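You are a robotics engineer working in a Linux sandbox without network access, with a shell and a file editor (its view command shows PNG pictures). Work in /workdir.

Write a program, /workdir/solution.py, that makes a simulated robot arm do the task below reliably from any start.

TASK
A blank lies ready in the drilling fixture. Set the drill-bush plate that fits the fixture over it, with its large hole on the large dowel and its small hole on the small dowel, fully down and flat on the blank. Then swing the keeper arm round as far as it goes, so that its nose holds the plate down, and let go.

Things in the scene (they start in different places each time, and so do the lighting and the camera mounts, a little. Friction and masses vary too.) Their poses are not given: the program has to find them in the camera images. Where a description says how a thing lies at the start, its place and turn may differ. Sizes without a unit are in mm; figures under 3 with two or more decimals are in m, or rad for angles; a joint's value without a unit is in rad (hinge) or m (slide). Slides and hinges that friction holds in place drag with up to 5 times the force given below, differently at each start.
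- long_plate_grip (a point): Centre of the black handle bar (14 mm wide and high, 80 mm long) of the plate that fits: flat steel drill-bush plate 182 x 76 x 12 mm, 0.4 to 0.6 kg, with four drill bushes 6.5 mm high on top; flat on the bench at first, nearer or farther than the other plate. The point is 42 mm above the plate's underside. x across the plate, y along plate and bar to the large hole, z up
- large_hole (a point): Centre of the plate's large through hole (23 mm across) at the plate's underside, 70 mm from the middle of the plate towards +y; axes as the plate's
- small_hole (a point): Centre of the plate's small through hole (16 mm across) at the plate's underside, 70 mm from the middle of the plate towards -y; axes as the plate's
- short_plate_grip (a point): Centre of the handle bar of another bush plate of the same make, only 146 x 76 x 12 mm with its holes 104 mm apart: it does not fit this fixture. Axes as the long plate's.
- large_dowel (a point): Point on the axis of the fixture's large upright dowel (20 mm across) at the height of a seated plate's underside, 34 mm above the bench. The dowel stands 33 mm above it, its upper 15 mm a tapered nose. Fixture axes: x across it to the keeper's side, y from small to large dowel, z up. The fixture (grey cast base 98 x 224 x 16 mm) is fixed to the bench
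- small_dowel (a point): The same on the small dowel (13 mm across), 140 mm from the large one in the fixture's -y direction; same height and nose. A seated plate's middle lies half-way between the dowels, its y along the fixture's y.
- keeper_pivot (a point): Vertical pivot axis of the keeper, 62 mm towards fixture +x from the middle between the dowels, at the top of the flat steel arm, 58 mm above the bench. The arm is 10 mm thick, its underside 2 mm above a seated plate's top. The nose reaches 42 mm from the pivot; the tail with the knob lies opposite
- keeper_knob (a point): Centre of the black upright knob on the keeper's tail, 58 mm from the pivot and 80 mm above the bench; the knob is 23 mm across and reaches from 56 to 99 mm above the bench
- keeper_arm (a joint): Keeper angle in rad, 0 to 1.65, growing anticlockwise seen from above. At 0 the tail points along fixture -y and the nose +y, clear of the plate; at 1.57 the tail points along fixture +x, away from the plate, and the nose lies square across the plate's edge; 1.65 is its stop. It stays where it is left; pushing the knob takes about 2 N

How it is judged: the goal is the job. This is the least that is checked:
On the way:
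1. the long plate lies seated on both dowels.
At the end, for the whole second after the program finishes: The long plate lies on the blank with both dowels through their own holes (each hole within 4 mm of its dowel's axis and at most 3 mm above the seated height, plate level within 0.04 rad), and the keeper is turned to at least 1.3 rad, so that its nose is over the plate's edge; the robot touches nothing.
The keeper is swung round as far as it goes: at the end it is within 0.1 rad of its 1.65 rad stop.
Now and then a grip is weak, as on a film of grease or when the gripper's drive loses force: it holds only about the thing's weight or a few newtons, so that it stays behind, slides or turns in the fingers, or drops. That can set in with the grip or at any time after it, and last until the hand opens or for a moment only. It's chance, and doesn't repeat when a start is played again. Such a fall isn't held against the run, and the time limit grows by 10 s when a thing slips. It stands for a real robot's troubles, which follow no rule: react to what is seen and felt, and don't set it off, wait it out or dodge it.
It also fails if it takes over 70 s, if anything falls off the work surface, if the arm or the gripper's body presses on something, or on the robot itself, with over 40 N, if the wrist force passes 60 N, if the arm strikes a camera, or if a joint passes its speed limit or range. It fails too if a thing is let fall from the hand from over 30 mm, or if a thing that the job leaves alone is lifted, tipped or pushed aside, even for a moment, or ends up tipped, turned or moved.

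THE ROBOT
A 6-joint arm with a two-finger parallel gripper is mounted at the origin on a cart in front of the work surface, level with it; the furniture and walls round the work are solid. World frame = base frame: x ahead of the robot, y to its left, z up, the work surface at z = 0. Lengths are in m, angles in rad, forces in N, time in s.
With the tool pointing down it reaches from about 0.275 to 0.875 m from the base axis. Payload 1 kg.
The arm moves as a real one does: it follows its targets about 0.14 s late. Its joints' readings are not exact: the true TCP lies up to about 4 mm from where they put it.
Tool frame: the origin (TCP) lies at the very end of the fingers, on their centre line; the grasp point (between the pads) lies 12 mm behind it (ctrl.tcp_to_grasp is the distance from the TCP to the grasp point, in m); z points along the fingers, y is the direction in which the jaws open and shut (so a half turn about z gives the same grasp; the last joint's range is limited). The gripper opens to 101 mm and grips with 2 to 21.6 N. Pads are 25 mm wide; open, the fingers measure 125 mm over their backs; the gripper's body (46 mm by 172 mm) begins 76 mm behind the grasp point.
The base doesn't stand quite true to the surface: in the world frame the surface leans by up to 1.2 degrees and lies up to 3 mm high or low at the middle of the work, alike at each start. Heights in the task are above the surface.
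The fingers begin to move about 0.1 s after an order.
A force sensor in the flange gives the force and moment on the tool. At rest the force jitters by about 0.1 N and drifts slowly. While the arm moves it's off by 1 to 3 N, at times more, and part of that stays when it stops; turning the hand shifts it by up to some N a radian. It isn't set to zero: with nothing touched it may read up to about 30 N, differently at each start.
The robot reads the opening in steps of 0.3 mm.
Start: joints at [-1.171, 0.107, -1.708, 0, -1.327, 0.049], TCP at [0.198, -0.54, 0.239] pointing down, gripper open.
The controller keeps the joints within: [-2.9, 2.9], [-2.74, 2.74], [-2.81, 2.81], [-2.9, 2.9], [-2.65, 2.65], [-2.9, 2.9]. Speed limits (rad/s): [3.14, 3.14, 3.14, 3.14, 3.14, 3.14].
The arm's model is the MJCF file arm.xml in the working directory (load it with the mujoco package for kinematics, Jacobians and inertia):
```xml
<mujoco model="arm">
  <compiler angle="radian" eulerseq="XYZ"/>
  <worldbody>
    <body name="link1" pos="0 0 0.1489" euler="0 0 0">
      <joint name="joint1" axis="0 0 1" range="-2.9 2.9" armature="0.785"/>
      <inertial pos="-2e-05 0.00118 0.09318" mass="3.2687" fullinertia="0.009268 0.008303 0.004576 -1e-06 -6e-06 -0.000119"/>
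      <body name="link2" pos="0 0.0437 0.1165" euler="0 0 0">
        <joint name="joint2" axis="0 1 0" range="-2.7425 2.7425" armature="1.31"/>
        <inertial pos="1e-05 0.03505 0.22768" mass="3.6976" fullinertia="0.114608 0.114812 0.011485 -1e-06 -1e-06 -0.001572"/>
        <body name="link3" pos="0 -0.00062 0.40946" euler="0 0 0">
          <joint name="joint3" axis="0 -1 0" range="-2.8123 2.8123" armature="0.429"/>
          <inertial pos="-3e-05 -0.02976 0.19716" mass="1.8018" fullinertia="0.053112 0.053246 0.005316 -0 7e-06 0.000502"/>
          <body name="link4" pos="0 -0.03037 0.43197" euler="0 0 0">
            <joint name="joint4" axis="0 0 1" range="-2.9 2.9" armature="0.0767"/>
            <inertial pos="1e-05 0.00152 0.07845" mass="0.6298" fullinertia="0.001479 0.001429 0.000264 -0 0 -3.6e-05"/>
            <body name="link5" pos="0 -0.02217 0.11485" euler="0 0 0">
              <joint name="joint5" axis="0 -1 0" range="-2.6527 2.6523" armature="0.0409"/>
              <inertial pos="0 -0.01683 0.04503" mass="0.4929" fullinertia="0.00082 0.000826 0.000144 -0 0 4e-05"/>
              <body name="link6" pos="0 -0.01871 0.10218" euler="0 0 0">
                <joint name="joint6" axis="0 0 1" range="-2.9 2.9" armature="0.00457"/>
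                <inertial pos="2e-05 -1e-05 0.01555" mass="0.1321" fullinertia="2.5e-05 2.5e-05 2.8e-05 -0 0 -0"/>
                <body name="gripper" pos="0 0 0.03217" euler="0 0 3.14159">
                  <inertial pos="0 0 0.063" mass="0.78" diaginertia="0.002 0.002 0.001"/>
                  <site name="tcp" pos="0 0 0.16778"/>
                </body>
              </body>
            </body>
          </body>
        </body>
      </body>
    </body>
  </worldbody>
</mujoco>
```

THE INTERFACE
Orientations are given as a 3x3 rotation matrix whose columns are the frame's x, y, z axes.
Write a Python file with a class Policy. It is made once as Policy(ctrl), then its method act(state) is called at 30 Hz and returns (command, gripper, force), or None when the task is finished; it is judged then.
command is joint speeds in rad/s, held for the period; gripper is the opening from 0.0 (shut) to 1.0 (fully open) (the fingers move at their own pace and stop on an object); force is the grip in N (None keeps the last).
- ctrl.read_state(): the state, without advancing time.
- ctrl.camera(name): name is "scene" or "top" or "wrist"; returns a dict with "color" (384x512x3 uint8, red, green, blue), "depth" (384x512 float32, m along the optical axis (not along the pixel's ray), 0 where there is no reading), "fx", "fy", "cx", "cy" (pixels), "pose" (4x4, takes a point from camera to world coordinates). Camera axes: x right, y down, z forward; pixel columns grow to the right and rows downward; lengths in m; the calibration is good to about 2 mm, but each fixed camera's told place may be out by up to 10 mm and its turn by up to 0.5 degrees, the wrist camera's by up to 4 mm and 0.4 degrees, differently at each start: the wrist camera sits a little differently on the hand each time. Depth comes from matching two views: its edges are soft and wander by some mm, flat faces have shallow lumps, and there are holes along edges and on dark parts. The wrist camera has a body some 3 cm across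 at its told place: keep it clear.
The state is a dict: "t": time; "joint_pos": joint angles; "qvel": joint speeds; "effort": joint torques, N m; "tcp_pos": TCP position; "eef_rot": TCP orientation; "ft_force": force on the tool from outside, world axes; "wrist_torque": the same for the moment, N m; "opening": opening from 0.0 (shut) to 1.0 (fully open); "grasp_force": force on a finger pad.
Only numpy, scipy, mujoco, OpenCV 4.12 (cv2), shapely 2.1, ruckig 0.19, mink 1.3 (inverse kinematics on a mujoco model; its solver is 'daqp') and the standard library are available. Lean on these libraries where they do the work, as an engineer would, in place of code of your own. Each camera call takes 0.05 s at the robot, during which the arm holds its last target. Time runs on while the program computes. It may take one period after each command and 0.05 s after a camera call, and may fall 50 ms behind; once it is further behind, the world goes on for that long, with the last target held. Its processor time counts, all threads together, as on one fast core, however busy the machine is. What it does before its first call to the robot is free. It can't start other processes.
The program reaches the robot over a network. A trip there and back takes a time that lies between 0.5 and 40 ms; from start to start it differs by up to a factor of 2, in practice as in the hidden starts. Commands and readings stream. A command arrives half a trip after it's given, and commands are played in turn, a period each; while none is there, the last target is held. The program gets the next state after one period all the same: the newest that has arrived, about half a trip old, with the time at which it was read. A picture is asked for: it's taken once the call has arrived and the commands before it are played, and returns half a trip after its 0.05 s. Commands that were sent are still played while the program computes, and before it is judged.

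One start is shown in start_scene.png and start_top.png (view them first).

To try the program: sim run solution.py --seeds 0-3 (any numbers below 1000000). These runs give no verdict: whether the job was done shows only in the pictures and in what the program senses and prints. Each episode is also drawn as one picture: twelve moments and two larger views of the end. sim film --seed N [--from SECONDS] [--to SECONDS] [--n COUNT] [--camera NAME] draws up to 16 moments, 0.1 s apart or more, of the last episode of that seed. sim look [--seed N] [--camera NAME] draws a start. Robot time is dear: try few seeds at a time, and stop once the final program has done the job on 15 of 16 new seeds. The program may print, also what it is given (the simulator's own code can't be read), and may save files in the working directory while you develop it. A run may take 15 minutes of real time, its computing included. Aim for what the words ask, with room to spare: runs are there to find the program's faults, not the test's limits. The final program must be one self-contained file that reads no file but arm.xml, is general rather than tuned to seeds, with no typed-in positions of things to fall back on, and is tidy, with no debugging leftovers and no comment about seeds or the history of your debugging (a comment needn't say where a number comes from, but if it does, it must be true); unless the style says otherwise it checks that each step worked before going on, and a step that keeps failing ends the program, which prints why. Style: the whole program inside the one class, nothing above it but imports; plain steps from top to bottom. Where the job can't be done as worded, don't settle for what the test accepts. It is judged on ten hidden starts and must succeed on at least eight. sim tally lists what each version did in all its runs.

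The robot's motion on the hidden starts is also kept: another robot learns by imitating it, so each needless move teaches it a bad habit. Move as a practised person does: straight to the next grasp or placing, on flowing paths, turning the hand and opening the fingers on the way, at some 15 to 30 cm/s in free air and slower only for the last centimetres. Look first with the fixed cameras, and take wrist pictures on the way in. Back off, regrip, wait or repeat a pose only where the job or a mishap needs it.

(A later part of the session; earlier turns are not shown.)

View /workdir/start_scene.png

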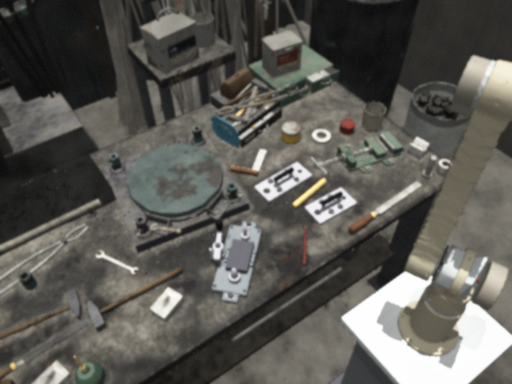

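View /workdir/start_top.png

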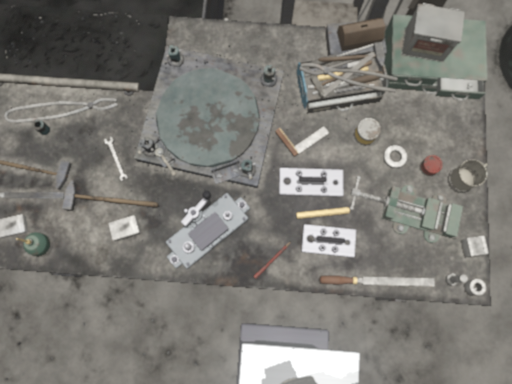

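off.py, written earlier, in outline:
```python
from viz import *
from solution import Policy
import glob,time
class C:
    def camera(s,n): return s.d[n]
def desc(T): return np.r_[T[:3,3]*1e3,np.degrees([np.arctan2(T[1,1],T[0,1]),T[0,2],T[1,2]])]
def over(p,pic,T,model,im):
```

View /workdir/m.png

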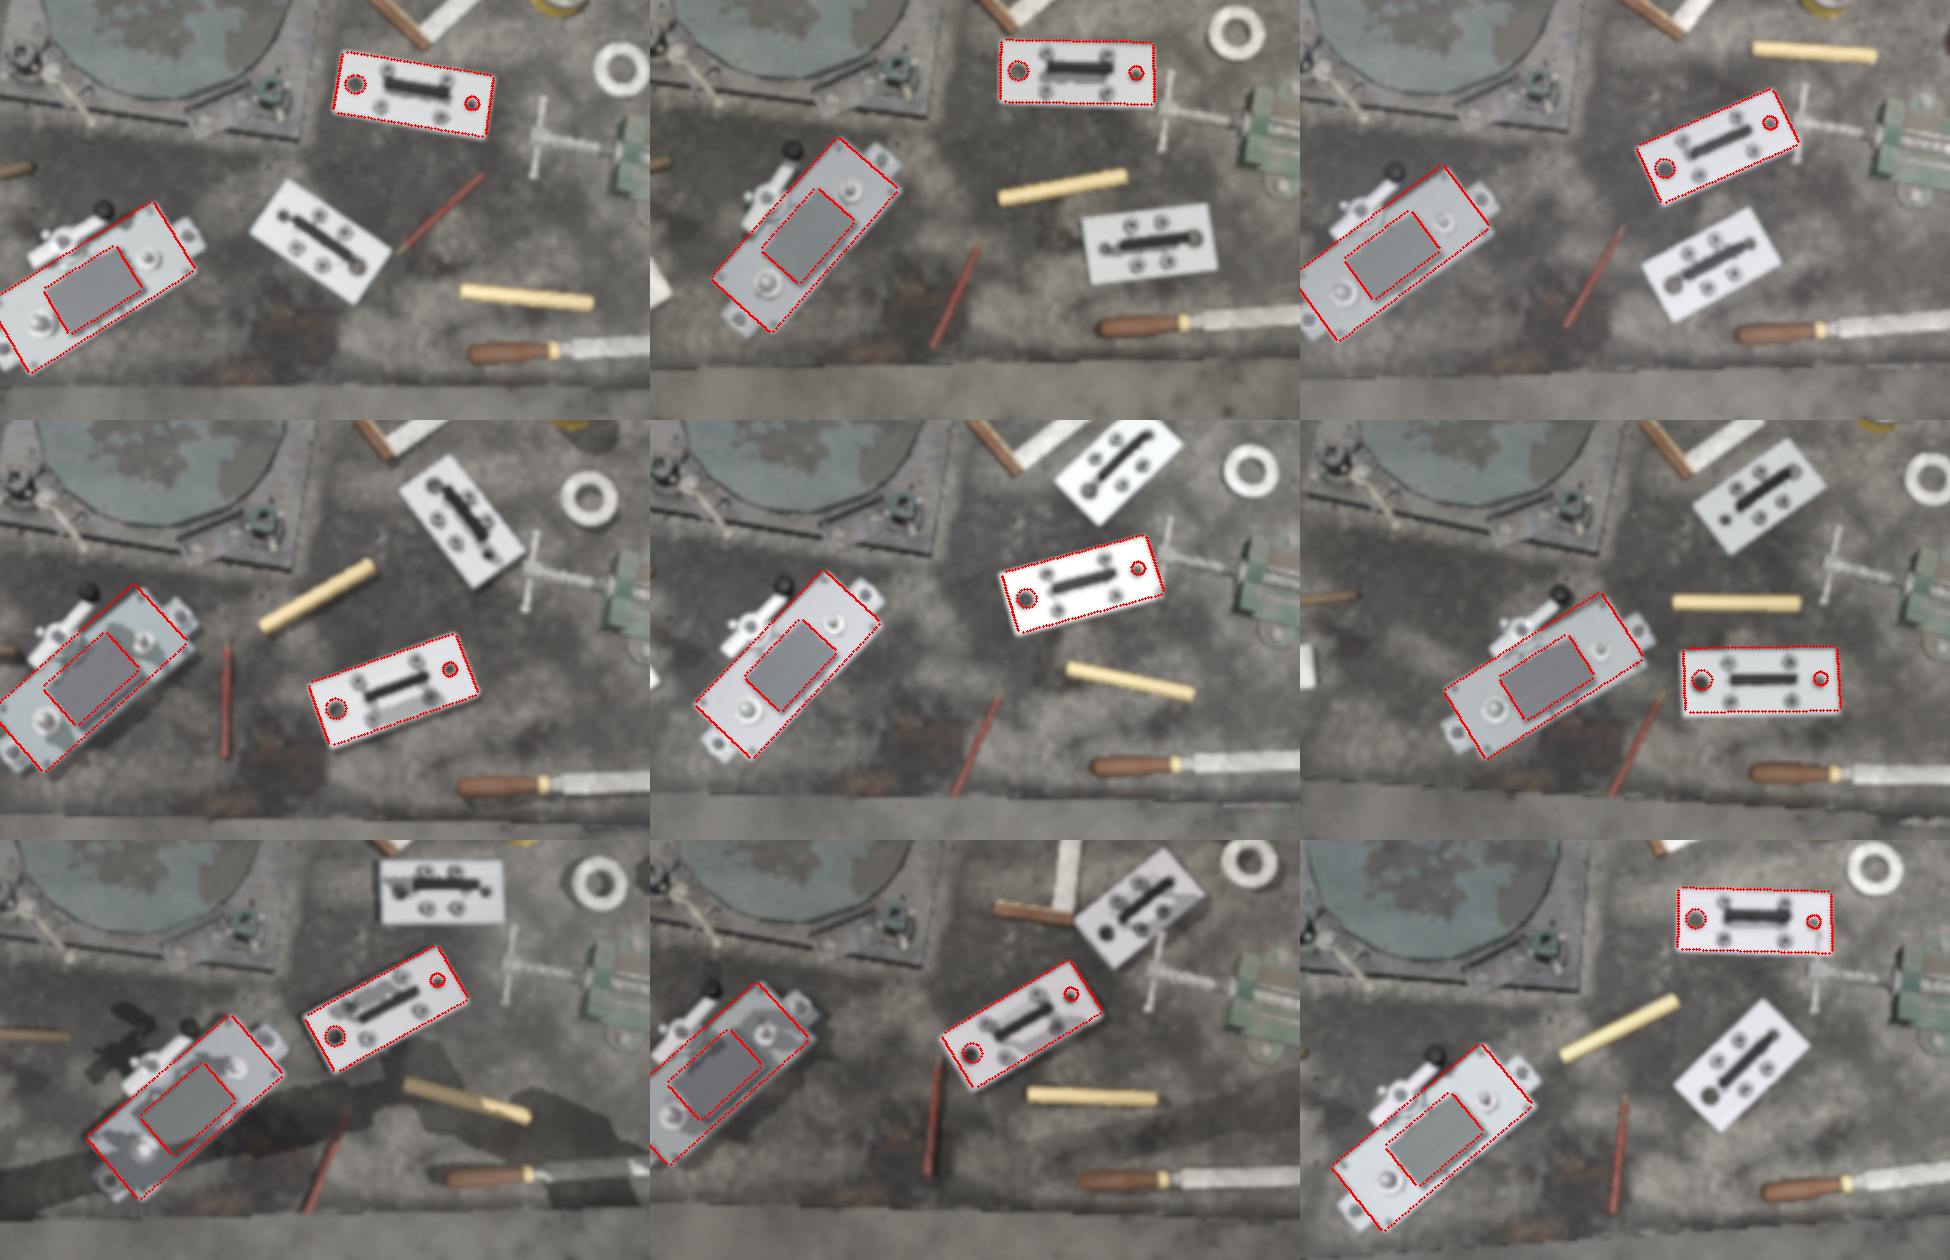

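```bash
cd /workdir; cat > t.py <<'E'
from off import *
c=C(); p=Policy(c); c.d=pickle.load(open('data/s4.pkl','rb')); p.state=c.d['st']; p.survey()
log,pics=pickle.load(open('data/ex1.pkl','rb')); c.d={'wrist':pics[2]}; pic=p.picture('wrist')
T,n=p.measure(pic,p.plate_model,p.plate,'x')
s=p.points(pic,T)*1e3
for x in range(-100,10,6):
    m=(abs(s[:,0]-x)<3)&(s[:,1]<-55)&(s[:,1]>-90)&(s[:,2]>14)&(s[:,2]<70)
    if m.any(): print(x,m.sum(),s[m,1].min().round(),s[m,1].max().round(),s[m,2].max().round(1))
m=(s[:,2]>16)&(s[:,2]<21)&(abs(abs(s[:,0])-24)<10)&(abs(s[:,1])<55); print(np.median(abs(s[m]),0))
print(np.linalg.inv(p.bench)@T*1e3)
p.plate=T;p.bench[2,3]=-.0065;print(np.linalg.inv(p.bench)@T*1e3,p.find_way_out(pic)*1e3)
E
python t.py
```

```text
-100 65 -69.0 -63.0 43.9
-94 60 -71.0 -63.0 42.7
-88 68 -70.0 -63.0 40.8
-82 60 -76.0 -65.0 39.3
-76 102 -90.0 -57.0 38.0
-70 184 -90.0 -57.0 42.2
-64 282 -90.0 -58.0 43.3
-58 319 -90.0 -58.0 43.1
-52 193 -82.0 -60.0 39.0
-46 46 -74.0 -68.0 30.5
-40 46 -75.0 -69.0 28.9
-34 60 -76.0 -69.0 27.4
-28 55 -77.0 -70.0 26.0
-22 58 -78.0 -70.0 24.5
-16 88 -81.0 -70.0 23.1
-10 56 -80.0 -70.0 22.4
[22.6 35.6 18.5]
[[ 994.4  105.6   -5.9  656.1]
 [-105.6  994.4   -2.9  -66.4]
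 [   5.5    3.5 1000.    -2.3]
 [   0.     0.     0.  1000. ]]
[[ 994.4  105.6   -5.9  656.1]
 [-105.6  994.4   -2.9  -66.4]
 [   5.5    3.5 1000.     1.6]
 [   0.     0.     0.  1000. ]] [0. 0. 0.]
```

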